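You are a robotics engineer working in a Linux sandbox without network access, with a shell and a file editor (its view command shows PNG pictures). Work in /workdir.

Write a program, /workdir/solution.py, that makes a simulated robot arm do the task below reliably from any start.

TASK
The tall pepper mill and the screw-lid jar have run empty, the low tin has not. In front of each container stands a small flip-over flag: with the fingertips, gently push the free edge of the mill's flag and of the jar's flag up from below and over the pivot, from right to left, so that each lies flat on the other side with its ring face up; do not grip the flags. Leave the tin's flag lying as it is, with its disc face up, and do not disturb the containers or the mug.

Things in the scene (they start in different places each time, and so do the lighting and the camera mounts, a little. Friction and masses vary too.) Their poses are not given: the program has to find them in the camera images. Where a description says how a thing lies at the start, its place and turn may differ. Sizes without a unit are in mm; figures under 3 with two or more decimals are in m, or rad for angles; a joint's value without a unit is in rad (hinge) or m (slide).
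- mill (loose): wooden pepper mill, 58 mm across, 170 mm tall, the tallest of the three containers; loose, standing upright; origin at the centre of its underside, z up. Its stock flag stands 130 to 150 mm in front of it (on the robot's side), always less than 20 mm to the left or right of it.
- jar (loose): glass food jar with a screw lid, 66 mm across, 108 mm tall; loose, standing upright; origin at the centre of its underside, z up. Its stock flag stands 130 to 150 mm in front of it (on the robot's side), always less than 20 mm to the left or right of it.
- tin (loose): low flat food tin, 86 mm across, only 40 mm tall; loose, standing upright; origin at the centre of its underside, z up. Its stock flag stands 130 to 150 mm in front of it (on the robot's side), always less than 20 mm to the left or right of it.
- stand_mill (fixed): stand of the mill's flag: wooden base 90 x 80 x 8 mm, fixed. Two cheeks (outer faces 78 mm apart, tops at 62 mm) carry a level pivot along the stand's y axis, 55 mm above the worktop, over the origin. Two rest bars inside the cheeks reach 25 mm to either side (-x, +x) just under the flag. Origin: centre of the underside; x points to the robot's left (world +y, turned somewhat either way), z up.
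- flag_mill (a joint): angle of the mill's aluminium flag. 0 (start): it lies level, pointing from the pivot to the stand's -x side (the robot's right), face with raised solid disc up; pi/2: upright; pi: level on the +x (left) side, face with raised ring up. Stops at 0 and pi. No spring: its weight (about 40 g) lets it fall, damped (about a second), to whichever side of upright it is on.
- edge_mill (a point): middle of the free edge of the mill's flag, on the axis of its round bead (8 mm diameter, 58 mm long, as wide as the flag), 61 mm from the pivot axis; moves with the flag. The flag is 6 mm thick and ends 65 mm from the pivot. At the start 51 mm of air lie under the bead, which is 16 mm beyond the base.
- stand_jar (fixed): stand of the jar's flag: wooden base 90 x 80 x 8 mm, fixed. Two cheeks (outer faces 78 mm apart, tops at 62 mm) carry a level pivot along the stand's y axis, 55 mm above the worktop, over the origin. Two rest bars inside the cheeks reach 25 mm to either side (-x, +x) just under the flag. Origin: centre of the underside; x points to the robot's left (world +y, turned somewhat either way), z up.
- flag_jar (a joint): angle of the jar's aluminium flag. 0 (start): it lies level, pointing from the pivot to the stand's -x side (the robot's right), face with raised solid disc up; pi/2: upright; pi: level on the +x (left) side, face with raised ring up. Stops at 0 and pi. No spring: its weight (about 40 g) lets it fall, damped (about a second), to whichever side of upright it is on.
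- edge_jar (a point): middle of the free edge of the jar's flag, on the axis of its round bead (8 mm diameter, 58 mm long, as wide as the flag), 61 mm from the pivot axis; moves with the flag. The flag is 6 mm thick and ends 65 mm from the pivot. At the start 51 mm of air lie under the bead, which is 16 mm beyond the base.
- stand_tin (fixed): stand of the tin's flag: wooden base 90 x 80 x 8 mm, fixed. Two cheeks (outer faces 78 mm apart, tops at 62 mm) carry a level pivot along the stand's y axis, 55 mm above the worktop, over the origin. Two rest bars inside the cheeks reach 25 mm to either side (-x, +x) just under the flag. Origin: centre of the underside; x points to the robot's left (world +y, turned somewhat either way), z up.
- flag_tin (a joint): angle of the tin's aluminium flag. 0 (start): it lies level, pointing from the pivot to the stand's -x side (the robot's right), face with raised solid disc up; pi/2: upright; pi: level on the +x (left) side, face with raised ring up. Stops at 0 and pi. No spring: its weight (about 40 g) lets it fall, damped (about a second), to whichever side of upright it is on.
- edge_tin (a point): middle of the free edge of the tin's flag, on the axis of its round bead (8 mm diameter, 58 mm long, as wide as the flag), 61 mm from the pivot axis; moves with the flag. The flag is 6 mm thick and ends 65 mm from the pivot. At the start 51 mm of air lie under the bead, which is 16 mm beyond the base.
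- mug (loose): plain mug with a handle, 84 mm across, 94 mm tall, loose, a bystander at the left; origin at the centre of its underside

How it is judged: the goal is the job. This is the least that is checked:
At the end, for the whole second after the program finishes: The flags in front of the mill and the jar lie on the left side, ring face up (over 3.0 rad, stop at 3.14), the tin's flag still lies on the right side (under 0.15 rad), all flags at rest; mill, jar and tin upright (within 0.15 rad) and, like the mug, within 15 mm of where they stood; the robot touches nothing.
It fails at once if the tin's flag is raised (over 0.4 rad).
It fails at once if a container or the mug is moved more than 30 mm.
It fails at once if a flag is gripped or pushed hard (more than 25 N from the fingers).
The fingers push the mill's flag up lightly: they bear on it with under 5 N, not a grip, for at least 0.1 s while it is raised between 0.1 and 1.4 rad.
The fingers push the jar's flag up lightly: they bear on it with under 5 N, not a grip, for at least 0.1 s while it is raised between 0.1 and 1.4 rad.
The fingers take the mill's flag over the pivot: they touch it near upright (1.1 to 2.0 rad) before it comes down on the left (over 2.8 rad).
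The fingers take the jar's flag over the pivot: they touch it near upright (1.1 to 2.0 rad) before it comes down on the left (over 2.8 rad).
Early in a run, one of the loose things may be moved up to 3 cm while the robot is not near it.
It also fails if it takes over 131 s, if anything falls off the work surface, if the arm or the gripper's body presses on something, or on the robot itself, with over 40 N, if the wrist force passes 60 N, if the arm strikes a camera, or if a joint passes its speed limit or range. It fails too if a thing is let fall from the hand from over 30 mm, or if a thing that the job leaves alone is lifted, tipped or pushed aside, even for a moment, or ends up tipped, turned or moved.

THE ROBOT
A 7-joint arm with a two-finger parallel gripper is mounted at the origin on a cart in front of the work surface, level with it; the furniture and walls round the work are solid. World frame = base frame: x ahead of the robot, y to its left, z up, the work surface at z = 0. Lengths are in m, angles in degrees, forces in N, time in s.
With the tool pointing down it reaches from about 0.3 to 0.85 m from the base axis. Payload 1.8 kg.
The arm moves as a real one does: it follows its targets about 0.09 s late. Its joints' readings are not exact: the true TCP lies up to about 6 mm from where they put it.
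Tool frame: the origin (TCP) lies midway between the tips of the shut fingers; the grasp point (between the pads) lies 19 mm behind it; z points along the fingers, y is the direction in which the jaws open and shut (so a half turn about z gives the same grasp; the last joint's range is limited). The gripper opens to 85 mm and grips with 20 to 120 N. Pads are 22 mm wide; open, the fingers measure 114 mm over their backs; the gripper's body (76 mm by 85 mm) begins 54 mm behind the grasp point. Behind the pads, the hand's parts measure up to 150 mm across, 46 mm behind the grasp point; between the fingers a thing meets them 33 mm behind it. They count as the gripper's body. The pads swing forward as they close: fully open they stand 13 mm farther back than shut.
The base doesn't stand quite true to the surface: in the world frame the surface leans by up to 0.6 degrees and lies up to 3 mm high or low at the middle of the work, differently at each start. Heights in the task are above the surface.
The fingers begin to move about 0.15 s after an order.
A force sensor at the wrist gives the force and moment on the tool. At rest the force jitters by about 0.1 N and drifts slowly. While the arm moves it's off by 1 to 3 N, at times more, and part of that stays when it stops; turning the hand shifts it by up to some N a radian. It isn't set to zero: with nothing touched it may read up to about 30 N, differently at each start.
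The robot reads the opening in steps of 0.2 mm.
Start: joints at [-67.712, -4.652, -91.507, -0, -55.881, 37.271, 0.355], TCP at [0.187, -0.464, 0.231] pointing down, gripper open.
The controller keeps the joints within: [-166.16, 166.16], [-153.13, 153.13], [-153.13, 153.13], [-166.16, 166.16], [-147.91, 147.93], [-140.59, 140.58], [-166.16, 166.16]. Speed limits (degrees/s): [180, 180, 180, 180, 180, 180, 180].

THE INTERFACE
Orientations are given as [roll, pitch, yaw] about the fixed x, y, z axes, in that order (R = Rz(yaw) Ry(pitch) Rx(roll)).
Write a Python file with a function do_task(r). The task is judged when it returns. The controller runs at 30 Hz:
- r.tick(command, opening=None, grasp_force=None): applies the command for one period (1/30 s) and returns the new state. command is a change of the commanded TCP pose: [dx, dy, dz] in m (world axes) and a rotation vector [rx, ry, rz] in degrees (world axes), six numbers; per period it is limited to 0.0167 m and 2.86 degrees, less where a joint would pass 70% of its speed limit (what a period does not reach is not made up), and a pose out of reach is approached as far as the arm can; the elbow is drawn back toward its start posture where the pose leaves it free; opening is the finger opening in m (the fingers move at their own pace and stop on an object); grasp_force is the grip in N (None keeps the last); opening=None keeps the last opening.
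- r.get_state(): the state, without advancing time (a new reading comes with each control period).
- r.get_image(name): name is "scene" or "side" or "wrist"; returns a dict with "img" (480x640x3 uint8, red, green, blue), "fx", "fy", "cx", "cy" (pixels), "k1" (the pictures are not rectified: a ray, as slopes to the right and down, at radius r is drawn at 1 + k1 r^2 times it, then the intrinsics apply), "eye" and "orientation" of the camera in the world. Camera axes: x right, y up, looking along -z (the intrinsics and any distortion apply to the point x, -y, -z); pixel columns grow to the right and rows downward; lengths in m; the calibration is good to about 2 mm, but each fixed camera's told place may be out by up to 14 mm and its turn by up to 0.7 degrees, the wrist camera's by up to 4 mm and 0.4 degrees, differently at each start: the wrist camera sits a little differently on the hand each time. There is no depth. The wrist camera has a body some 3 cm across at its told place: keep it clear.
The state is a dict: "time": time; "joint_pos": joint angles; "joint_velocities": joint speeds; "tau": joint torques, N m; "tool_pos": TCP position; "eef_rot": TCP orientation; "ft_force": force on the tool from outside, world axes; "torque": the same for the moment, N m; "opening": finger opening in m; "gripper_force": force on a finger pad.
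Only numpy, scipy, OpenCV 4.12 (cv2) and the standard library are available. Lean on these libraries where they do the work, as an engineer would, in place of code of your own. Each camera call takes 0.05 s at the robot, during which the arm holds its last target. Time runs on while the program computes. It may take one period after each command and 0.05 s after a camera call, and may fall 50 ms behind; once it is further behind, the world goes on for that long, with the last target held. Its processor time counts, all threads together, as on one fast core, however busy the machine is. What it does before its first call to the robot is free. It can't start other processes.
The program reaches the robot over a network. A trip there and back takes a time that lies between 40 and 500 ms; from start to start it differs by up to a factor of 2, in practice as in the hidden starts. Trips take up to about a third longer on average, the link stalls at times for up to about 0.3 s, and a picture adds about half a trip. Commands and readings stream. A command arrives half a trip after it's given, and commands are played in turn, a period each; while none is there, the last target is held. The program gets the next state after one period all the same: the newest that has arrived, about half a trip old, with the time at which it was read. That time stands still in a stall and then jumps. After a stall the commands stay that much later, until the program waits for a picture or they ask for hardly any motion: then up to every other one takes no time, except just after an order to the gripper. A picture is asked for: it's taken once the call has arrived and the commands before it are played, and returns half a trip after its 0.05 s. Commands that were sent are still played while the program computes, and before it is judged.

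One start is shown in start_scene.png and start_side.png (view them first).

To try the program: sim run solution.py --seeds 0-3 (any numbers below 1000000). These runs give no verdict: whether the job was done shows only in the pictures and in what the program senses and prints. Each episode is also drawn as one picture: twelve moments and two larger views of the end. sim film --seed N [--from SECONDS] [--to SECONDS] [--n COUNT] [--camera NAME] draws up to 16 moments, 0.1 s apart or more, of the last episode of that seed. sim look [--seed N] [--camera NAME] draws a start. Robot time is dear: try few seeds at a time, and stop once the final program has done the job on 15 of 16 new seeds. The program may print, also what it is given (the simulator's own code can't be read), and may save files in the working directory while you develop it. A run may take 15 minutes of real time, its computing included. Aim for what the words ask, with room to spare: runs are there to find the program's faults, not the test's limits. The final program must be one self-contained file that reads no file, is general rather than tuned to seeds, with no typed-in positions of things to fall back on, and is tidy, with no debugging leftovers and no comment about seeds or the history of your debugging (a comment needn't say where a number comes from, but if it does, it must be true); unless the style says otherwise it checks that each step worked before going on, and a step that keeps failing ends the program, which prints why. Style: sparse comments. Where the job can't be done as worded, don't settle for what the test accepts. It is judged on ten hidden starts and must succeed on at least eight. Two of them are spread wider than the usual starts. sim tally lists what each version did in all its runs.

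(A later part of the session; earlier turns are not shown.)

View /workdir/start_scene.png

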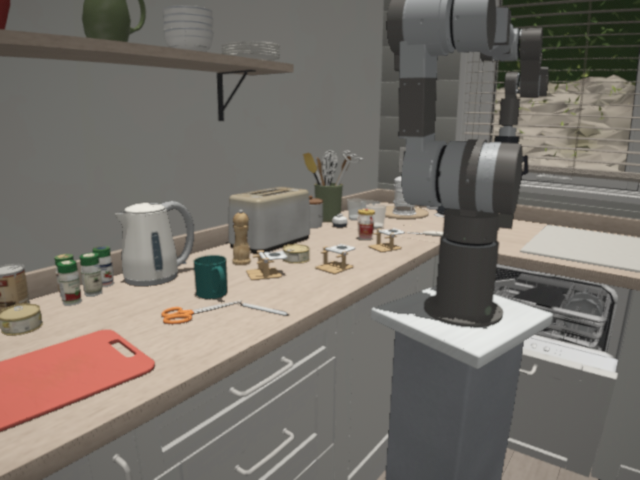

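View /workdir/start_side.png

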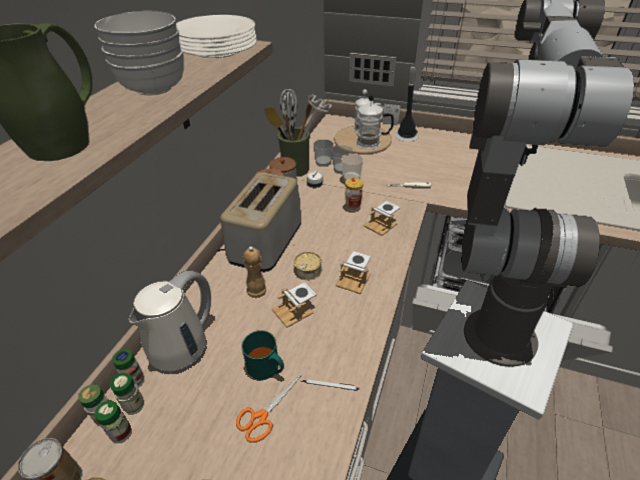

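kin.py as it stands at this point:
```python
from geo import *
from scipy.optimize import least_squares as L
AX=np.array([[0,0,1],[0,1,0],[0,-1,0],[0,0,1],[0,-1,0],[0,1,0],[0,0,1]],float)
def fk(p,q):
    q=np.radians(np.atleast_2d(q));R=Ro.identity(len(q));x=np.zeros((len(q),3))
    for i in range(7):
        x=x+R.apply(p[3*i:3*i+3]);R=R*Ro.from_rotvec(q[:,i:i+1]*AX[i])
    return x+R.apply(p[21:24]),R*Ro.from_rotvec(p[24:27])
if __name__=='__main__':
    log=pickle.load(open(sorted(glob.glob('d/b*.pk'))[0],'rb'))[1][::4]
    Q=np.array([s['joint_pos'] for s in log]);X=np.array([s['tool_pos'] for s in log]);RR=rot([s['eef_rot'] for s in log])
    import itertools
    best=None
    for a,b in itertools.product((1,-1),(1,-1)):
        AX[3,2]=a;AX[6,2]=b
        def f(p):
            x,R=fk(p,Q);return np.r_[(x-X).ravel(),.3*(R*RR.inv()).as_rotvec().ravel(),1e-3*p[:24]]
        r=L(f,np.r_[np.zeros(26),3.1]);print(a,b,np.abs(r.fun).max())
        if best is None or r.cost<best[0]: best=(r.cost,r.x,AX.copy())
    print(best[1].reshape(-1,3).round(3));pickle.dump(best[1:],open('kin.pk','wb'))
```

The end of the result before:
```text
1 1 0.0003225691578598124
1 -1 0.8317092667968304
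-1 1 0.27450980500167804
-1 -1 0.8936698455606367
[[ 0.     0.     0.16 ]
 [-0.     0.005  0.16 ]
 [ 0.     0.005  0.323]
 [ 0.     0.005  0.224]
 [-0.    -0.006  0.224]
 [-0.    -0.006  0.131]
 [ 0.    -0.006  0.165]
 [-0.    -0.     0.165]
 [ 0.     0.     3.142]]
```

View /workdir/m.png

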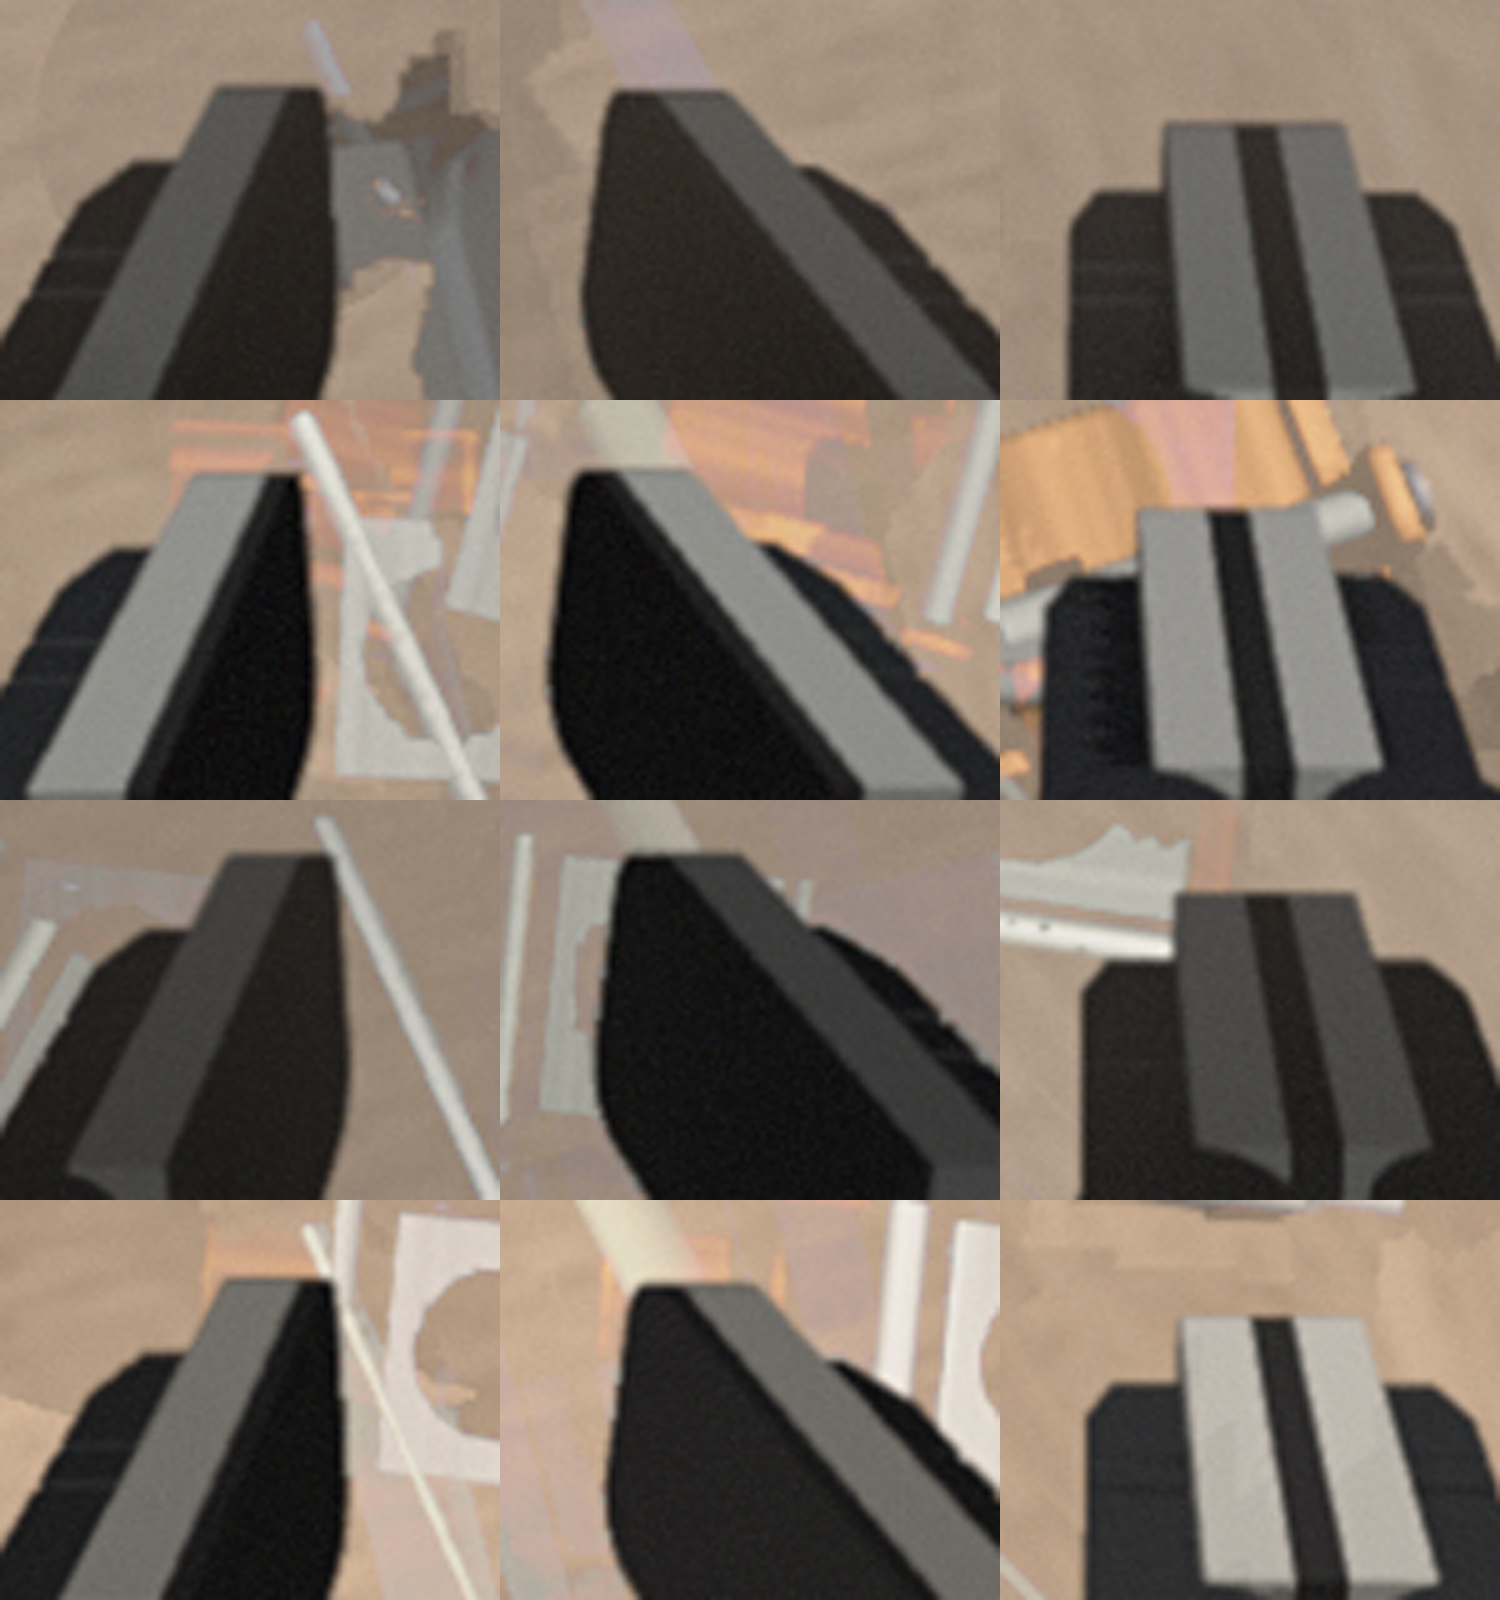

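```bash
cd /workdir; cat > vision.py <<'E'
"""Flip the stock flags of the pepper mill and the jar with the shut fingertips."""
from dataclasses import dataclass
from itertools import permutations, product

import cv2
import numpy as np
from scipy import ndimage
from scipy.optimize import least_squares
from scipy.spatial.transform import Rotation

UP = np.array([0.0, 0.0, 1.0])

PIVOT_Z = 0.055
FACE_Z = 0.059
BEAD_ARM, BEAD_R, FLAG_LEN, FLAG_HALF = 0.061, 0.004, 0.065, 0.029
MARK_ARM, MARK_R = 0.033, 0.0175
CONTAINER_BEHIND = 0.14
# name: radius, height, and the radius and height of the outline seen from above
CONTAINERS = {"mill": (0.029, 0.170, 0.0245, 0.138),
              "jar": (0.033, 0.108, 0.033, 0.104),
              "tin": (0.043, 0.040, 0.042, 0.039)}

PAD_HALF_WIDTH, PAD_THICKNESS, PAD_SETBACK_OPEN = 0.011, 0.0075, 0.013
OPEN, SHUT = 0.085, 0.0


class Failure(Exception):
    pass


def euler(angles):
    return Rotation.from_euler("xyz", angles, degrees=True)


def circle(n):
    a = np.linspace(0, 2 * np.pi, n, endpoint=False)
    return np.c_[np.cos(a), np.sin(a), np.zeros(n)]


@dataclass
class Stand:
    mark: np.ndarray  # centre of the disc while the flag lies on the right
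    yaw: float  # 0 when the flag points along world -y
    name: str = ""
    container: np.ndarray = None

    @property
    def axes(self):
        """Rows: toward the free edge at the start, along the pivot away from the robot, up."""
        c, s = np.cos(self.yaw), np.sin(self.yaw)
        return np.array([[s, -c, 0], [c, s, 0], UP])

    @property
    def pivot(self):
        return self.mark - np.array([MARK_ARM, 0, FACE_Z - PIVOT_Z]) @ self.axes


class View:
    """A wrist picture, as logarithms so that shadows change little, and the state it was taken in."""

    def __init__(self, shot, state):
        self.img = shot["img"]
        self.focal = np.array([shot["fx"], shot["fy"]])
        self.centre = np.array([shot["cx"], shot["cy"]])
        self.k1 = shot["k1"]
        self.eye = np.array(shot["eye"], float)
        self.rot = euler(shot["orientation"])
        self.tcp, self.tool = np.array(state["tool_pos"]), euler(state["eef_rot"])
        self.opening = state["opening"]
        red, green, blue = cv2.split(np.log(self.img.astype(np.float32) + 6))
        self.light, self.warmth, self.yellow = green, red - blue, green - blue

    def shift(self, offset):
        self.eye = self.eye + self.tool.apply(offset)

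    def project(self, points):
        q = (points - self.eye) @ self.rot.as_matrix()
        ray = q[..., :2] * [1, -1] / -q[..., 2:]
        return ray * (1 + self.k1 * (ray ** 2).sum(-1, keepdims=True)) * self.focal + self.centre

    def sample(self, channel, points):
        """Values of a channel at a 2-D array of world points; NaN outside the picture."""
        return cv2.remap(channel, self.project(points).astype(np.float32), None,
                         cv2.INTER_LINEAR, borderValue=np.nan)

    def step(self, channel, points, normals, reach):
        """Rise of a channel across outlines, along their normals."""
        return (self.sample(channel, points + reach * normals)
                - self.sample(channel, points - reach * normals))


def camera_offset(views):
    """Error of the camera's told place in the tool frame, from where it sees the open pads' corners."""
    view = views[-1]
    backlit = np.max([v.img.max(-1) for v in views], axis=0).astype(np.float32)
    corners = view.tcp + view.tool.apply(
        [[PAD_HALF_WIDTH, side * view.opening / 2, -PAD_SETBACK_OPEN] for side in (-1, 1)])
    seen = []
    for inward, pixel in zip((1, -1), view.project(corners)):
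        window = cv2.resize(cv2.getRectSubPix(backlit, (61, 61), tuple(pixel)), None, fx=4, fy=4)
        dark = window < (np.percentile(window, 2) + np.median(window[:40])) / 2
        labels, _ = ndimage.label(dark)
        rows, cols = np.nonzero(labels == np.bincount(labels[dark]).argmax())
        tip = np.argmax(inward * cols - rows)
        seen.append(pixel + (np.array([cols[tip], rows[tip]]) + 0.5) / 4 - 30.5)
    fit = least_squares(lambda d: (view.project(corners - view.tool.apply(d)) - seen).ravel(),
                        np.zeros(3), x_scale=1e-3)
    if np.linalg.norm(fit.x) > 0.012 or np.abs(fit.fun).max() > 4:
        raise Failure("the fingertips are not where the wrist camera should see them")
    return fit.x


def grid(centre, half_x, half_y, pitch):
    x, y = np.meshgrid(np.arange(-half_x, half_x, pitch), np.arange(-half_y, half_y, pitch), indexing="ij")
    return centre + np.dstack([x, y, np.zeros_like(x)])


def mark_contrast(view, centres):
    """How much darker than the plate a round mark is, along at least three quarters of its rim."""
    rim = circle(24)
    rise = view.step(view.light, centres[:, None] + MARK_R * rim, rim, 0.003)
    return np.percentile(np.nan_to_num(rise), 25, axis=1)


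def fit_mark(view, guess, search=0.015):
    """Centre of the disc or ring in the level plane through the guess, or None."""
    centres = grid(guess, search, search, 0.001).reshape(-1, 3)
    contrast = mark_contrast(view, centres)
    if contrast.max() < 0.3:
        return None
    centre = centres[contrast > 0.8 * contrast.max()].mean(0)
    rim = circle(72)
    radii = MARK_R + np.linspace(-0.003, 0.003, 41)
    rise = view.step(view.light, centre + radii[:, None, None] * rim, rim, 0.001)
    edge = radii[np.nan_to_num(rise).argmax(0)]
    fit = least_squares(lambda p: rim[:, :2] @ p[:2] + p[2] - edge, [0, 0, MARK_R],
                        loss="soft_l1", f_scale=3e-4, x_scale=1e-3)
    view.dbg = fit.x[2]
    return centre + [*fit.x[:2], 0]


def fit_yaw(views, mark):
    """Turn of the grey plate about its mark, and how well its outline stands out from the wood."""
    along = np.linspace(0.012, FLAG_LEN - 0.003, 20) - MARK_ARM
    across = np.linspace(-FLAG_HALF + 0.003, FLAG_HALF - 0.003, 20)
    outline = np.array([[u, side * FLAG_HALF, 0] for side in (-1, 1) for u in along]
                       + [[FLAG_LEN - MARK_ARM, v, -0.003] for v in across]
                       + [[-MARK_ARM - 0.005, v, -0.003] for v in across])
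    normals = np.repeat([[0, -1, 0], [0, 1, 0], [1, 0, 0], [-1, 0, 0]], 20, axis=0)
    yaws = np.radians(np.arange(-70, 70.1, 0.5))
    axes = np.array([Stand(mark, yaw).axes for yaw in yaws])
    rises = [view.step(view.warmth, mark + outline @ axes, normals @ axes, reach)
             for view in views for reach in (0.001, 0.002, 0.003)]
    score = ndimage.gaussian_filter1d(np.clip(np.nan_to_num(rises), -0.25, 0.25).mean((0, 2)), 3)
    return yaws[score.argmax()], score.max()


def triangulate(views, marks):
    rays = np.array([mark - view.eye for view, mark in zip(views, marks)])
    rays /= np.linalg.norm(rays, axis=1, keepdims=True)
    across = np.eye(3) - rays[:, :, None] * rays[:, None, :]
    return np.linalg.solve(across.sum(0), sum(a @ view.eye for a, view in zip(across, views)))


def find_stands(views):
    """The three stands, from left to right."""
    pitch = 0.002
    kernel_r = np.hypot(*np.mgrid[-12:13, -12:13]) * pitch
    inner, outer = kernel_r < MARK_R - pitch, (kernel_r > MARK_R + pitch) & (kernel_r < MARK_R + 0.007)
    kernel = outer / outer.sum() - inner / inner.sum()
    found = []
    for view in views:
        plane = grid(np.array([*view.eye[:2], FACE_Z]), 0.24, 0.32, pitch)
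        response = cv2.filter2D(np.nan_to_num(view.sample(view.light, plane)), -1, kernel)
        peaks = plane[(response == ndimage.maximum_filter(response, 15)) & (response > 0.3)]
        for peak in peaks[mark_contrast(view, peaks) > 0.25] if len(peaks) else []:
            mark = fit_mark(view, peak, 0.004)
            if mark is not None:
                yaw, score = fit_yaw([view], mark)
                if score > 0.06:
                    found.append((score, view, mark))
    groups = []
    for sighting in sorted(found, key=lambda f: -f[0]):
        group = next((g for g in groups if np.linalg.norm(g[0][2] - sighting[2]) < 0.03), None)
        if group is None:
            groups.append([sighting])
        else:
            group.append(sighting)
    print([(g[0][2][:2].round(3),[round(float(f[0]),2) for f in g]) for g in groups])
    if len(groups) < 3:
        raise Failure(f"found {len(groups)} flags instead of three")
    stands = []
    for group in sorted(groups, key=lambda g: -sum(f[0] for f in g))[:3]:
        _, seen_in, marks = zip(*group)
        mark = triangulate(seen_in, marks) if len(group) > 1 else marks[0]
        stands.append(Stand(mark, fit_yaw(seen_in, mark)[0]))
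    return sorted(stands, key=lambda s: -s.mark[1])


def match_container(views, stand, name):
    """Best place for this container behind the stand, and the share of its top's outline seen there."""
    radius, height = CONTAINERS[name][2:]
    expected = stand.pivot + [CONTAINER_BEHIND, 0, height - PIVOT_Z]
    centres = grid(expected, 0.048, 0.058, 0.002).reshape(-1, 3)
    rim = circle(32)
    shares = []
    for view in sorted(views, key=lambda v: np.linalg.norm(v.eye - expected))[:3]:
        rise = view.step(view.yellow, centres[:, None] + radius * rim, rim, 0.003)
        shares.append(np.clip(-np.nan_to_num(rise) / 0.15, -1, 1).mean(1))
    share = np.sort(shares, axis=0)[1:].mean(0)
    return centres[share.argmax()] - height * UP, share.max()


def name_stands(views, stands):
    matches = [{name: match_container(views, stand, name) for name in CONTAINERS} for stand in stands]
    for m,s in zip(matches,stands): print({k:(round(float(v[1]),2),(v[0]-s.pivot)[:2].round(3).tolist()) for k,v in m.items()})

    def total(names):
        return sum(match[name][1] for match, name in zip(matches, names))

    best = max(permutations(CONTAINERS), key=total)
    rival = max((names for names in permutations(CONTAINERS) if names.index("tin") != best.index("tin")), key=total)
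    if total(best) - total(rival) < 0.15:
        raise Failure("cannot tell which container is the tin")
    for stand, match, name in zip(stands, matches, best):
        stand.name, stand.container = name, match[name][0]
    return total(best) - total(rival)
E
cat > t1.py <<'E'
from vision import *
import pickle,glob,time
np.set_printoptions(suppress=True,linewidth=200)
T=[]
for f in sorted(glob.glob('d/b*.pk')):
    V=[View(d,d['s']) for d in pickle.load(open(f,'rb'))[0]]
    t=time.time();o=camera_offset(V[:9]);print(f,'offset',o.round(4))
    for v in V:v.shift(o)
    print(' shut pred',V[-1].project(V[-1].tcp+V[-1].tool.apply([.011,0,0])))
    S=find_stands(V[:9]);print(time.time()-t)
    print(name_stands(V[4:9],S),time.time()-t)
    row=[]
    for s in S:
        print(s.name,s.mark.round(4),np.degrees(s.yaw))
        v=min(V[:9],key=lambda v:np.linalg.norm(v.eye-s.mark));fit_mark(v,s.mark);print('  R',v.dbg)
        g=np.mgrid[-.05:.05:.00025,-.02:.08:.00025];P=s.pivot+np.dstack([g[1],g[0],g[0]*0+.004])@s.axes
        im=cv2.remap(v.img,v.project(P).astype('f4'),None,cv2.INTER_CUBIC)
        cv2.rectangle(im,(80,84),(340,316),(255,0,0));row.append(im)
    T.append(np.vstack(row))
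cv2.imwrite('m.png',np.hstack(T)[:,:,::-1])
E
python3 t1.py
```

View /workdir/m.png

```text
d/b3828.pk offset [0.0034 0.0003 0.0021]
 shut pred [349.95007792 304.57928216]
[(array([0.575, 0.206]), [0.23, 0.22, 0.22, 0.2, 0.2, 0.18]), (array([ 0.523, -0.185]), [0.22, 0.22, 0.21, 0.21, 0.21, 0.19]), (array([ 0.61 , -0.312]), [0.22, 0.21, 0.2, 0.18, 0.18])]
0.566673755645752
{'mill': (0.78, [0.148, 0.004]), 'jar': (0.42, [0.162, 0.008]), 'tin': (0.31, [0.15, -0.008])}
{'mill': (0.27, [0.124, 0.006]), 'jar': (0.33, [0.128, 0.022]), 'tin': (0.88, [0.138, 0.028])}
{'mill': (0.54, [0.114, 0.016]), 'jar': (0.98, [0.13, 0.002]), 'tin': (0.36, [0.166, -0.036])}
1.079396 0.9144377708435059
mill [0.575  0.2037 0.0626] 12.000000000000002
  R 0.017379812621941364
tin [ 0.5213 -0.188   0.0669] 1.0
  R 0.017278223896257862
jar [ 0.6073 -0.3122  0.0656] -7.499999999999999
  R 0.01738788992634321
d/b516.pk offset [0.0035 0.0012 0.0008]
 shut pred [347.99717359 303.09523946]
[(array([0.424, 0.201]), [0.24, 0.22, 0.21, 0.2, 0.19, 0.15]), (array([0.451, 0.015]), [0.22, 0.21, 0.21, 0.2, 0.2, 0.19, 0.18, 0.18]), (array([ 0.489, -0.367]), [0.21, 0.21, 0.2, 0.17])]
0.6126010417938232
{'mill': (0.77, [0.13, -0.044]), 'jar': (0.44, [0.132, -0.044]), 'tin': (0.3, [0.116, -0.034])}
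{'mill': (0.24, [0.144, 0.016]), 'jar': (0.3, [0.136, -0.026]), 'tin': (0.93, [0.142, 0.0])}
{'mill': (0.51, [0.138, -0.024]), 'jar': (0.98, [0.142, -0.032]), 'tin': (0.34, [0.156, -0.042])}
1.1561816 0.9526700973510742
mill [0.4257 0.1972 0.0631] -2.5
  R 0.01754602960536902
tin [0.4525 0.0091 0.0651] -15.5
  R 0.01737278463552952
jar [ 0.4887 -0.3668  0.0613] -0.5
  R 0.01743263799577586
d/b7474.pk offset [ 0.0015 -0.0011  0.0019]
 shut pred [356.28352545 300.01809405]
[(array([ 0.437, -0.047]), [0.24, 0.21, 0.21, 0.2, 0.2]), (array([ 0.527, -0.208]), [0.22, 0.21, 0.2, 0.2, 0.19, 0.14]), (array([0.412, 0.273]), [0.21, 0.2, 0.19, 0.16])]
0.5023365020751953
{'mill': (0.52, [0.144, -0.034]), 'jar': (0.95, [0.144, -0.03]), 'tin': (0.34, [0.144, -0.008])}
{'mill': (0.73, [0.132, 0.028]), 'jar': (0.4, [0.14, 0.024]), 'tin': (0.34, [0.148, 0.032])}
{'mill': (0.26, [0.102, -0.008]), 'jar': (0.3, [0.128, -0.004]), 'tin': (0.88, [0.142, -0.01])}
1.0210352 0.846583366394043
jar [0.4113 0.2738 0.0605] -29.000000000000004
  R 0.017338665855718263
mill [ 0.4375 -0.0503  0.0649] -6.000000000000001
  R 0.01731010525050296
tin [ 0.5261 -0.21    0.0647] -3.0000000000000004
  R 0.017435407707487974
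d/b9142.pk offset [ 0.0027 -0.0012  0.0034]
 shut pred [356.18190953 304.36899428]
[(array([0.566, 0.261]), [0.23, 0.21, 0.21, 0.2, 0.19]), (array([ 0.448, -0.13 ]), [0.22, 0.21, 0.2, 0.19, 0.19, 0.16, 0.16]), (array([ 0.514, -0.321]), [0.21, 0.2, 0.2, 0.18, 0.18])]
0.571174144744873
{'mill': (0.72, [0.142, 0.018]), 'jar': (0.35, [0.154, 0.024]), 'tin': (0.26, [0.146, 0.004])}
{'mill': (0.52, [0.136, -0.026]), 'jar': (0.97, [0.138, -0.028]), 'tin': (0.35, [0.142, -0.05])}
{'mill': (0.24, [0.098, 0.028]), 'jar': (0.3, [0.112, -0.006]), 'tin': (0.9, [0.13, -0.038])}
1.1257548 0.9159369468688965
mill [0.5659 0.2576 0.0621] 3.0000000000000004
  R 0.017307082893621317
jar [ 0.4479 -0.1333  0.0675] -5.5
  R 0.0171131150065268
tin [ 0.5129 -0.3214  0.0668] -8.0
  R 0.017221859448780876
```

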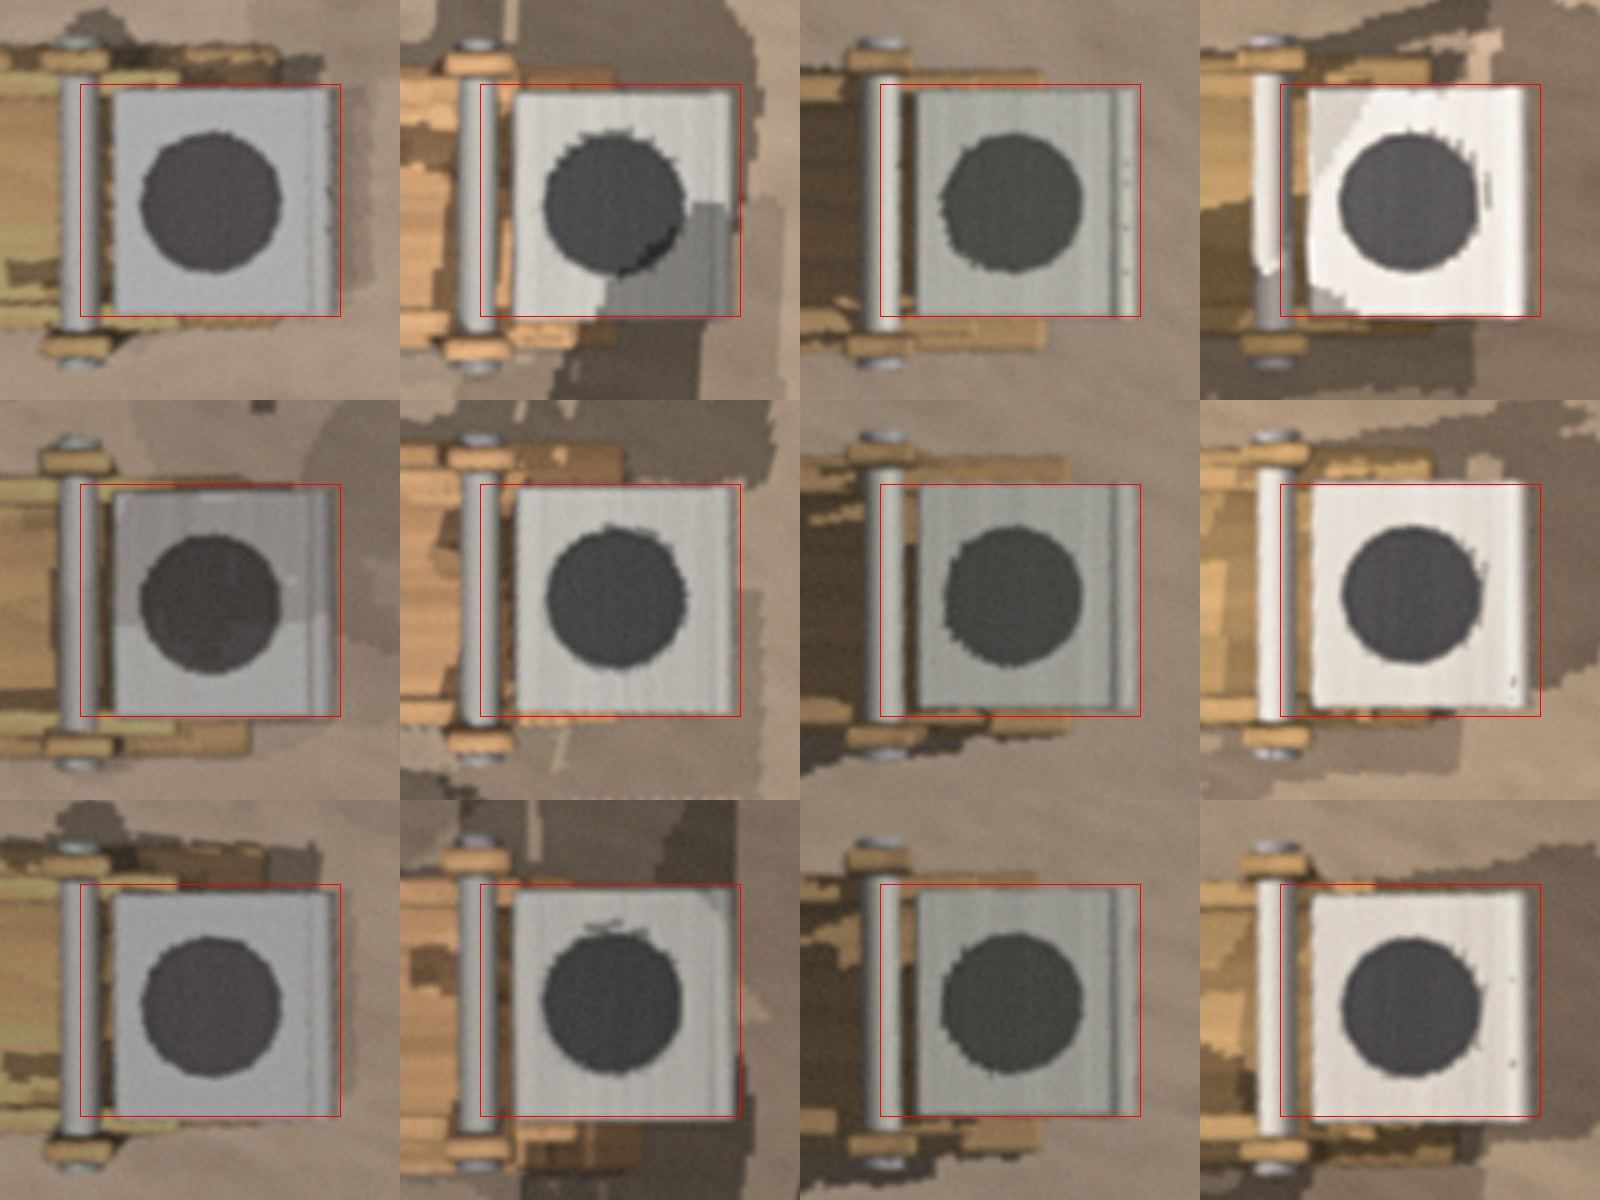

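```bash
cd /workdir; sed -i 's/grid(expected, 0.048, 0.058, 0.002)/grid(expected, 0.05, 0.074, 0.002)/' vision.py; cat > motion.py <<'E'


def hand_points():
    """Points on the outside of the shut hand, the camera and the wrist, in the tool frame."""
    square = np.array([p for p in product(np.linspace(-1, 1, 7), repeat=2) if max(map(abs, p)) == 1])
    depth, half_x, half_y = np.array([
        (0.000, 0.011, 0.015), (0.030, 0.011, 0.018), (0.040, 0.020, 0.033), (0.072, 0.020, 0.058),
        (0.100, 0.020, 0.068), (0.125, 0.020, 0.040)]).T
    parts = [np.c_[square * [np.interp(d, depth, half_x), np.interp(d, depth, half_y)], np.full(len(square), -d)]
             for d in np.linspace(0, 0.125, 13)]
    parts += [np.c_[square * [0.038, 0.0425], np.full(len(square), -d)] for d in np.arange(0.073, 0.17, 0.015)]
    parts += [0.05 * circle(16) - d * UP for d in np.arange(0.18, WRIST_BEHIND, 0.03)]
    parts += [CAMERA_IN_TOOL + np.array(list(product((-0.02, 0.02), (-0.03, 0, 0.03), (-0.02, 0.02))))]
    return np.vstack(parts)


def box_distance(points, low, high):
    beyond = np.maximum(low - points, points - high)
    return np.linalg.norm(np.maximum(beyond, 0), axis=-1) + np.minimum(beyond.max(-1), 0)


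def clearance(points, target, stands):
    """Least distance from world points to the worktop, the stands, the containers and the clutter behind them."""
    height = points[:, 2] - (target.pivot[2] - PIVOT_Z)
    gaps = [height, np.maximum(target.pivot[0] + CONTAINER_BEHIND - points[:, 0], height - CLUTTER_HEIGHT)]
    for stand in stands:
        local = (points - stand.pivot) @ stand.axes.T
        local[:, 2] = height
        gaps.append(box_distance(local, np.array([-0.045, -0.04, -1]), np.array([0.045, 0.04, 0.008])))
        gaps.append(box_distance(local, np.array([-0.008, -0.043, -1]), np.array([0.008, 0.043, 0.062])))
        if stand is not target:
            left = FLAG_LEN if stand.flipped else 0.025
            gaps.append(box_distance(local, np.array([-left, -0.033, -1]), np.array([FLAG_LEN, 0.033, 0.058])))
        radius, top = CONTAINERS[stand.name][:2]
        aside = np.linalg.norm(points[:, :2] - stand.container[:2], axis=1) - radius
        gaps.append(np.maximum(aside, height - top) - CONTAINER_MARGIN)
    return np.min(gaps)


class Push:
    """The shut fingers lean in from the right, so that their upper side lifts the bead like a ramp.

    slope: lean from the vertical as seen along the pivot; heading: turn of the hand about the vertical;
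    along: where the fingers meet the bead. The hand keeps its orientation throughout.
    """

    def __init__(self, stand, slope, heading, along):
        self.stand, self.slope, self.heading, self.along = stand, slope, heading, along
        self.skew = heading - stand.yaw
        tilt = np.arctan(np.tan(slope) / np.cos(self.skew))
        self.tool = Rotation.from_euler("xz", [tilt, heading]) * euler([180, 0, 90])
        corners = self.tool.apply([[PAD_HALF_WIDTH, side * PAD_THICKNESS, 0] for side in (-1, 1)]) @ stand.axes.T
        self.lead = np.array([corners[:, 0].min(), corners[:, 1].mean(), corners[0, 2]])

    def tcp(self, out, up):
        """TCP positions that put the leading corner of the fingertips there, measured from the pivot."""
        corner = np.stack(np.broadcast_arrays(out, self.along, up), axis=-1)
        return self.stand.pivot + (corner - self.lead) @ self.stand.axes

    def lookout(self, up):
        """TCP position from which the camera sees the whole flag past the fingertips."""
        sight = self.tool.apply(CAMERA_IN_TOOL - [PAD_HALF_WIDTH, 0, 0])
        return self.tcp(ENTRY_OUT, 0) + sight * up / sight[2]

    def legs(self):
        """Polylines: down beside the bead, in under it, up and over the pivot."""
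        sin, cos = np.sin(self.slope), np.cos(self.slope)
        out = BEAD_ARM + BEAD_R * cos - OVERLAP * sin
        low = -BEAD_R * sin - OVERLAP * cos - UNDER_GAP / sin
        angle = np.radians(np.linspace(0, SWEEP, 45))
        radius = np.interp(angle, np.radians([10, 50]), [out, TIP_ARM])
        beside, under = self.tcp(ENTRY_OUT, 0), self.tcp(out, low)
        return [np.array([self.lookout(NEAR_LOOK), beside]), np.array([beside, under]),
                np.vstack([under, self.tcp(radius * np.cos(angle), radius * np.sin(angle))])]

    def clearance(self, stands):
        down, _, over = self.legs()
        poses = np.vstack([self.lookout(2 * NEAR_LOOK), down, over[[0, 15, 30, -1]]])
        return clearance((poses[:, None] + self.tool.apply(HAND)).reshape(-1, 3), self.stand, stands)

    def strain(self):
        """How far the wrist is outside the region where the arm moves freely, in m."""
        poses = np.array([self.lookout(FAR_LOOK), *self.legs()[2][[0, -1]]])
        wrist = poses - self.tool.apply(WRIST_BEHIND * UP)
        twist = self.heading + np.pi / 2 - np.arctan2(wrist[:, 1], wrist[:, 0])
        return max(0, np.linalg.norm(wrist - SHOULDER, axis=1).max() - WRIST_FAR,
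                   WRIST_NEAR - np.hypot(*wrist[:, :2].T).min(), 0.3 * (twist.max() - MAX_TWIST))


def plan_push(stand, stands):
    """The push that keeps clear of everything and is otherwise closest to a square-on 40 degree ramp."""
    def awkwardness(push):
        return (push.strain() + 0.02 * abs(push.slope - np.radians(40)) + 0.02 * push.skew ** 2
                + 0.1 * abs(push.along))

    pushes = [Push(stand, np.radians(slope), stand.yaw + np.radians(skew), along)
              for slope, skew, along in product((30, 33, 36, 40), range(-40, 41, 8), (-0.012, 0, 0.012))]
    best, least = None, np.inf
    for push in sorted(pushes, key=awkwardness):
        if awkwardness(push) >= least:
            break
        cost = awkwardness(push) + max(0, 0.015 - push.clearance(stands))
        if cost < least:
            best, least = push, cost
    if best.clearance(stands) < -0.004:
        raise Failure(f"no room for the hand beside the {stand.name}'s flag")
    return best


def ease(duration):
    u = np.linspace(0, 1, int(np.ceil(duration * RATE)) + 1)
    return u ** 3 * (10 - 15 * u + 6 * u ** 2)


class Arm:
    def __init__(self, robot):
        self.robot = robot
        self.state = robot.get_state()
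        self.tcp, self.tool = np.array(self.state["tool_pos"]), euler(self.state["eef_rot"])
        self.opening = OPEN
        self.camera_offset = np.zeros(3)

    def tick(self, shift=(0, 0, 0), turn=(0, 0, 0)):
        self.state = self.robot.tick(np.r_[shift, turn], opening=self.opening, grasp_force=20)
        self.tcp = self.tcp + shift

    def hold(self, seconds):
        for _ in range(round(seconds * RATE)):
            self.tick()

    def move(self, tcp, tool=None, speed=0.22):
        tool = self.tool if tool is None else tool
        shift, turn = tcp - self.tcp, (tool * self.tool.inv()).as_rotvec(degrees=True)
        for part in np.diff(ease(max(0.8, np.linalg.norm(shift) / speed, np.linalg.norm(turn) / 35))):
            self.tick(part * shift, part * turn)
        self.tool = tool

    def look(self, settle=0.3):
        """Take a wrist picture at rest; further moves start from the pose read there."""
        self.hold(settle)
        shot = self.robot.get_image("wrist")
        self.tick()
        view = View(shot, self.state)
        view.shift(self.camera_offset)
        self.tcp, self.tool = view.tcp, view.tool
        return view

    def feel_along(self, legs, speeds):
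        """Follow polylines; on meeting resistance go back the same way and return False."""
        self.move(legs[0][0])
        rest = np.array(self.state["ft_force"])
        trail = [self.tcp]
        for leg, speed in zip(legs, speeds):
            run = np.r_[0, np.cumsum(np.linalg.norm(np.diff(leg, axis=0), axis=1))]
            for distance in run[-1] * np.r_[ease(run[-1] / speed), np.ones(6)]:
                self.tick(np.array([np.interp(distance, run, axis) for axis in leg.T]) - self.tcp)
                trail.append(self.tcp)
                if np.linalg.norm(self.state["ft_force"] - rest) > FORCE_LIMIT:
                    for point in trail[::-2]:
                        self.tick(point - self.tcp)
                    return False
        return True


def survey(arm):
    """Sweep the camera over the flags and back over the containers."""
    tool = euler([0, -17, 0]) * euler([180, 0, 0])

    def look_from(x, y):
        arm.move(np.array([x, y, SURVEY_Z]), tool)
        return arm.look()

    views = [look_from(0.42, y) for y in np.linspace(-0.3, 0.27, 4)]
    stands = find_stands(views)
    rows = np.array([stand.pivot for stand in stands[::-1]])
    for y in np.linspace(rows[-1, 1] + 0.05, rows[0, 1] - 0.06, 5):
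        views.append(look_from(np.clip(np.interp(y, rows[:, 1], rows[:, 0]) + 0.04, 0.44, 0.56), y))
    arm.camera_offset = camera_offset(views)
    for view in views:
        view.shift(arm.camera_offset)
    stands = find_stands(views)
    name_stands(views[4:], stands)
    print('offset',arm.camera_offset.round(4),[(s.name,s.mark.round(4),round(np.degrees(s.yaw))) for s in stands])
    return stands


def flag_side(view, stand):
    """"right" if the disc shows right of the pivot, "left" if the ring shows left of it, else None."""
    ring = stand.mark - 2 * MARK_ARM * stand.axes[0]
    right, left = (mark_contrast(view, grid(centre, 0.008, 0.008, 0.001).reshape(-1, 3)).max()
                   for centre in (stand.mark, ring))
    print('side',right,left)
    if (right > 0.3) == (left > 0.3):
        return None
    return "right" if right > left else "left"


def close_in(arm, push):
    """Come down beside the flag, measuring it with the hand turned as it will be for the push."""
    stand = push.stand
    aside = np.array([0.1 if stand.pivot[0] < 0.45 else -0.1, 0, 0])
    views, marks = [], []
    for up, shift in ((FAR_LOOK, aside), (FAR_LOOK, 0), (NEAR_LOOK, 0)):
        goal = push.lookout(up) + shift
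        arm.move(goal, push.tool)
        views.append(arm.look(0.5))
        print(' at',(arm.tcp-goal).round(4),arm.state['joint_pos'].round(0))
        if np.linalg.norm(arm.tcp - goal) > 0.015 or (arm.tool * push.tool.inv()).magnitude() > np.radians(3):
            raise Failure(f"the arm cannot reach the {stand.name}'s flag")
        marks.append(fit_mark(views[-1], stand.mark))
        if marks[-1] is None:
            return False
        print(' mark',marks[-1].round(4),views[-1].dbg)
    height = triangulate(views, marks)[2]
    ray = marks[-1] - views[-1].eye
    mark = marks[-1] + ray * (height - marks[-1][2]) / ray[2]
    if np.linalg.norm(mark - stand.mark) > 0.02:
        return False
    fit_mark(views[-1],mark);print(' final',mark.round(4),views[-1].dbg,'yaw',np.degrees([stand.yaw,fit_yaw(views,mark)[0]]))
    stand.mark, stand.yaw = mark, fit_yaw(views, mark)[0]
    return True


def flip(arm, stand, stands):
    for _ in range(ATTEMPTS):
        push = plan_push(stand, stands)
        print(stand.name,'plan',np.degrees([push.slope,push.heading,push.skew]).round(),push.along,round(push.clearance(stands),4),push.strain(),arm.state['time'])
        if not close_in(arm, push):
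            trouble = "could not be measured"
        elif not arm.feel_along(push.legs(), (0.05, 0.02, 0.025)):
            trouble = "resisted the fingers"
        else:
            trouble = "did not come down on the left"
        arm.move(np.array([*arm.tcp[:2], push.lookout(FAR_LOOK)[2]]), speed=0.12)
        arm.move(push.lookout(FAR_LOOK))
        side = flag_side(arm.look(), stand) or flag_side(arm.look(2.0), stand)
        if side == "left":
            stand.flipped = True
            return
        if side is None:
            raise Failure(f"the {stand.name}'s flag is not seen lying on either side")
        print(f"The {stand.name}'s flag {trouble}.")
    raise Failure(f"the {stand.name}'s flag is still on the right after {ATTEMPTS} attempts")


def do_task(r):
    arm = Arm(r)
    try:
        stands = survey(arm)
        arm.opening = SHUT
        # Left to right, so that no flipped flag lies where the hand leans in.
        for stand in stands:
            if stand.name != "tin":
                flip(arm, stand, stands)
        print("The mill's and the jar's flags lie on the left.")
    except Failure as failure:
        print(f"Stopped: {failure}.")


HAND = hand_points()
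E
python3 - <<'E'
v=open('vision.py').read()
v=v.replace('''OPEN, SHUT = 0.085, 0.0
''','''OPEN, SHUT = 0.085, 0.0
CAMERA_IN_TOOL = np.array([0.077, -0.0125, -0.1405])
SHOULDER = np.array([0.0, 0.0, 0.32])
WRIST_BEHIND, WRIST_NEAR, WRIST_FAR, MAX_TWIST = 0.33, 0.32, 0.82, np.radians(155)
RATE = 30

SURVEY_Z = 0.35
FAR_LOOK, NEAR_LOOK = 0.18, 0.05  # fingertips above the pivot
ENTRY_OUT = 0.075  # fingertips from the pivot as they pass the bead
OVERLAP = 0.013  # finger length under the bead at first touch
UNDER_GAP = 0.005
TIP_ARM = 0.055
SWEEP = 112
CONTAINER_MARGIN, CLUTTER_HEIGHT = 0.008, 0.22
FORCE_LIMIT = 8.0
ATTEMPTS = 3
''').replace('''    container: np.ndarray = None
''','''    container: np.ndarray = None
    flipped: bool = False
''')
open('solution.py','w').write(v+open('motion.py').read())
E
cat > t2.py <<'E'
from solution import *
import kin,pickle,time
p,AX=pickle.load(open('kin.pk','rb'));kin.AX[:]=AX
q0=np.array([-67.712,-4.652,-91.507,0,-55.881,37.271,0.355])
def ik(x,R):
    def f(q):
        a,B=kin.fk(p,q);return np.r_[(a[0]-x)*1e3,(B[0]*R.inv()).as_rotvec()*300,.01*(q-q0)[[1,2,4,5]]]
    return least_squares(f,[-30,0,-90,30,-55,40,-110]).x
rng=np.random.default_rng(0);out=[]
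for k in range(150):
    while 1:
        P=np.c_[rng.uniform(.35,.6,3),np.sort(rng.uniform(-.38,.3,3))[::-1]]
        d=np.diff(P,axis=0)
        if (np.linalg.norm(d,axis=1)>.15).all() and (d[:,1]<-.125).all() and (abs(d[:,0])<.12).all():break
    S=[]
    for xy,n in zip(P,rng.permutation(list(CONTAINERS))):
        s=Stand(np.r_[xy,.059],np.radians(rng.uniform(-45,35)),n);s.mark[:2]+=MARK_ARM*s.axes[0,:2]
        s.container=np.r_[xy+[rng.uniform(.125,.15),rng.uniform(-.04,.04)],0];S.append(s)
    for s in S:
        if s.name=='tin':continue
        t=time.time()
        try:u=plan_push(s,S)
        except Failure: print('fail',P.round(2).tolist(),s.pivot.round(2),np.degrees([x.yaw for x in S]).round(),[x.name for x in S]);continue
        t=time.time()-t
        Q=np.array([ik(x,u.tool) for x in (u.lookout(FAR_LOOK),*u.legs()[2][[0,-1]])])
        out.append([t,u.clearance(S)*1e3,u.strain()*1e3,np.degrees(u.slope),np.degrees(u.skew),Q[:,1].min(),Q[:,2].min(),Q[:,2].max(),Q[:,3].max(),Q[:,5].min(),Q[:,5].max(),Q[:,6].min()])
np.set_printoptions(suppress=True,linewidth=200)
print('t clear strain slope skew j2min j3min j3max j4 j6min j6max j7');print(np.percentile(out,[0,2,10,50,90,98,100],axis=0).round(1))
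E
python3 t2.py
```

```text
fail [[0.58, 0.3], [0.48, -0.02], [0.4, -0.18]] [ 0.48 -0.02  0.06] [14. 12. 26.] [np.str_('tin'), np.str_('jar'), np.str_('mill')]
fail [[0.51, 0.09], [0.58, -0.12], [0.5, -0.26]] [ 0.58 -0.12  0.06] [-34.  29. -17.] [np.str_('tin'), np.str_('mill'), np.str_('jar')]
fail [[0.42, 0.15], [0.51, -0.1], [0.41, -0.27]] [ 0.51 -0.1   0.06] [19. 18. 14.] [np.str_('mill'), np.str_('jar'), np.str_('tin')]
fail [[0.43, 0.22], [0.55, 0.05], [0.44, -0.15]] [0.55 0.05 0.06] [ 16.  22. -19.] [np.str_('tin'), np.str_('mill'), np.str_('jar')]
t clear strain slope skew j2min j3min j3max j4 j6min j6max j7
[[   0.    -3.9    0.    30.   -40.   -36.9 -134.8 -127.5   15.8    0.6   12.5 -154.1]
 [   0.     0.6    0.    30.   -40.   -34.4 -133.5 -123.2   18.6    8.1   18.4 -152.1]
 [   0.    12.     0.    30.   -24.   -27.9 -129.5 -118.3   24.    15.8   28.5 -144.6]
 [   0.    20.5    0.    40.     0.    10.2  -99.5  -83.1   34.2   35.2   49.9 -129.4]
 [   0.3   20.6    0.    40.     4.    36.2  -68.1  -38.8   45.2   55.3   79.6 -109.1]
 [   0.5   20.6    0.2   40.    24.    40.1  -62.4  -35.8   50.8   57.8   86.3  -93.1]
 [   0.5   20.7   29.3   40.    32.    44.   -58.9  -27.7   57.5   59.6   91.   -60.1]]
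```

```bash
cd /workdir; python3 - <<'E'
s=open('solution.py').read()
a=s.index('class Push:');b=s.index('    def tcp(self')
s=s[:a]+'''class Push:
    """The shut fingers slant in from the right, so that the pads' upper side lifts the bead like a ramp.

    slope: the ramp's angle from the vertical; lean: of the hand within the ramp, toward the robot;
    twist: about the fingers (all in degrees); along: where they meet the bead.
    The hand keeps its orientation throughout.
    """

    def __init__(self, stand, slope, lean, twist, along):
        self.stand, self.slope, self.along = stand, np.radians(slope), along
        self.tool = (Rotation.from_euler("z", stand.yaw) * Rotation.from_euler("zyx", [twist, -lean, slope], degrees=True)
                     * euler([180, 0, 90]))
        self.lead = stand.axes @ self.tool.apply([PAD_HALF_WIDTH, -np.sign(twist) * PAD_THICKNESS, 0])

'''+s[b:]
a=s.index('    def clearance(self');b=s.index('def ease')
s=s[:a]+'''    def clearance(self, stands):
        down, _, over = self.legs()
        poses = np.vstack([self.lookout(2 * NEAR_LOOK), down, over[[0, 22, -1]]])
        hand = self.tool.apply(HAND)
        gap = clearance((poses[:, None] + hand).reshape(-1, 3), self.stand, stands)
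        knuckles = hand[HAND[:, 2] < -0.035]
        for tcp in over[[1, 12, 24, 36]]:
            tip = self.stand.axes @ (tcp - self.stand.pivot) + self.lead
            flag = Rotation.from_euler("y", -np.arctan2(tip[2], tip[0]) - FLAG_AHEAD)
            local = (tcp + knuckles - self.stand.pivot) @ self.stand.axes.T @ flag.as_matrix()
            gap = min(gap, box_distance(local, np.array([0, -FLAG_HALF, 0]),
                                        np.array([FLAG_LEN, FLAG_HALF, BEAD_R])).min() + 0.006)
        return gap

    def strain(self):
        """How far the wrist is outside the region where the arm moves freely, in m."""
        poses = np.array([self.lookout(FAR_LOOK), *self.legs()[2][[0, -1]]])
        wrist = poses - self.tool.apply(WRIST_BEHIND * UP) - SHOULDER
        forearm = self.tool.inv().apply(wrist - 0.2 * UP)
        self.roll = roll = np.arctan2(forearm[:, 1], forearm[:, 0]) % (2 * np.pi)
        return max(0, np.linalg.norm(wrist, axis=1).max() - WRIST_FAR,
                   WRIST_NEAR - np.hypot(*wrist[:, :2].T).min(), 0.3 * (roll.max() - MAX_ROLL))


def plan_push(stand, stands):
    """The push that keeps clear of everything and is otherwise closest to a square-on 40 degree ramp."""
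    def oddness(slope, lean, twist, along):
        return 4e-4 * abs(slope - 40) + 6e-6 * lean ** 2 + 4e-6 * twist ** 2 + 0.1 * abs(along)

    options = product((28, 31, 35, 40), range(-16, 41, 8), (-24, -12, 0, 12, 24), (-0.015, 0, 0.012))
    best, least = None, np.inf
    for option in sorted(options, key=lambda o: oddness(*o)):
        if oddness(*option) >= least:
            break
        push = Push(stand, *option)
        cost = oddness(*option) + push.strain()
        if cost < least:
            cost += 2 * max(0, 0.012 - push.clearance(stands))
        if cost < least:
            best, least = push, cost
            best.opt = option
    if best.clearance(stands) < -0.005:
        raise Failure(f"no room for the hand beside the {stand.name}'s flag")
    return best


'''+s[b:]
s=s.replace('MAX_TWIST','MAX_ROLL').replace('0.011, 0.0075, 0.013','0.011, 0.0066, 0.013').replace('SWEEP = 112\n','SWEEP = 112\nFLAG_AHEAD = 0.1  # rad by which the flag leads the fingertips\n')
s=s.replace("np.degrees([push.slope,push.heading,push.skew]).round(),push.along,","push.opt,")
open('solution.py','w').write(s)
t=open('t2.py').read()
t=t.replace("np.degrees(u.slope),np.degrees(u.skew)","*u.opt[:3],(np.degrees(u.roll)+Q[:,6]).min()").replace("slope skew","slope lean twist rollerr")
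t=t.replace("        Q=np","        assert abs(u.lead@[-np.cos(u.slope),0,np.sin(u.slope)])>=.011-1e-6\n        if u.clearance(S)<.005: print(u.opt,round(u.clearance(S),4),np.degrees(s.yaw).round(),[((x.pivot-s.pivot)[:2].round(2).tolist(),(x.container-s.pivot)[:2].round(2).tolist(),str(x.name)) for x in S if x.pivot[1]<s.pivot[1]][:1])\n        Q=np")
open('t2.py','w').write(t)
E
python3 t2.py
```

```text
Traceback (most recent call last):
  File "/workdir/t2.py", line 25, in <module>
    assert abs(u.lead@[-np.cos(u.slope),0,np.sin(u.slope)])>=.011-1e-6
           ^^^^^^^^^^^^^^^^^^^^^^^^^^^^^^^^^^^^^^^^^^^^^^^^^^^^^^^^^^^
AssertionError
```

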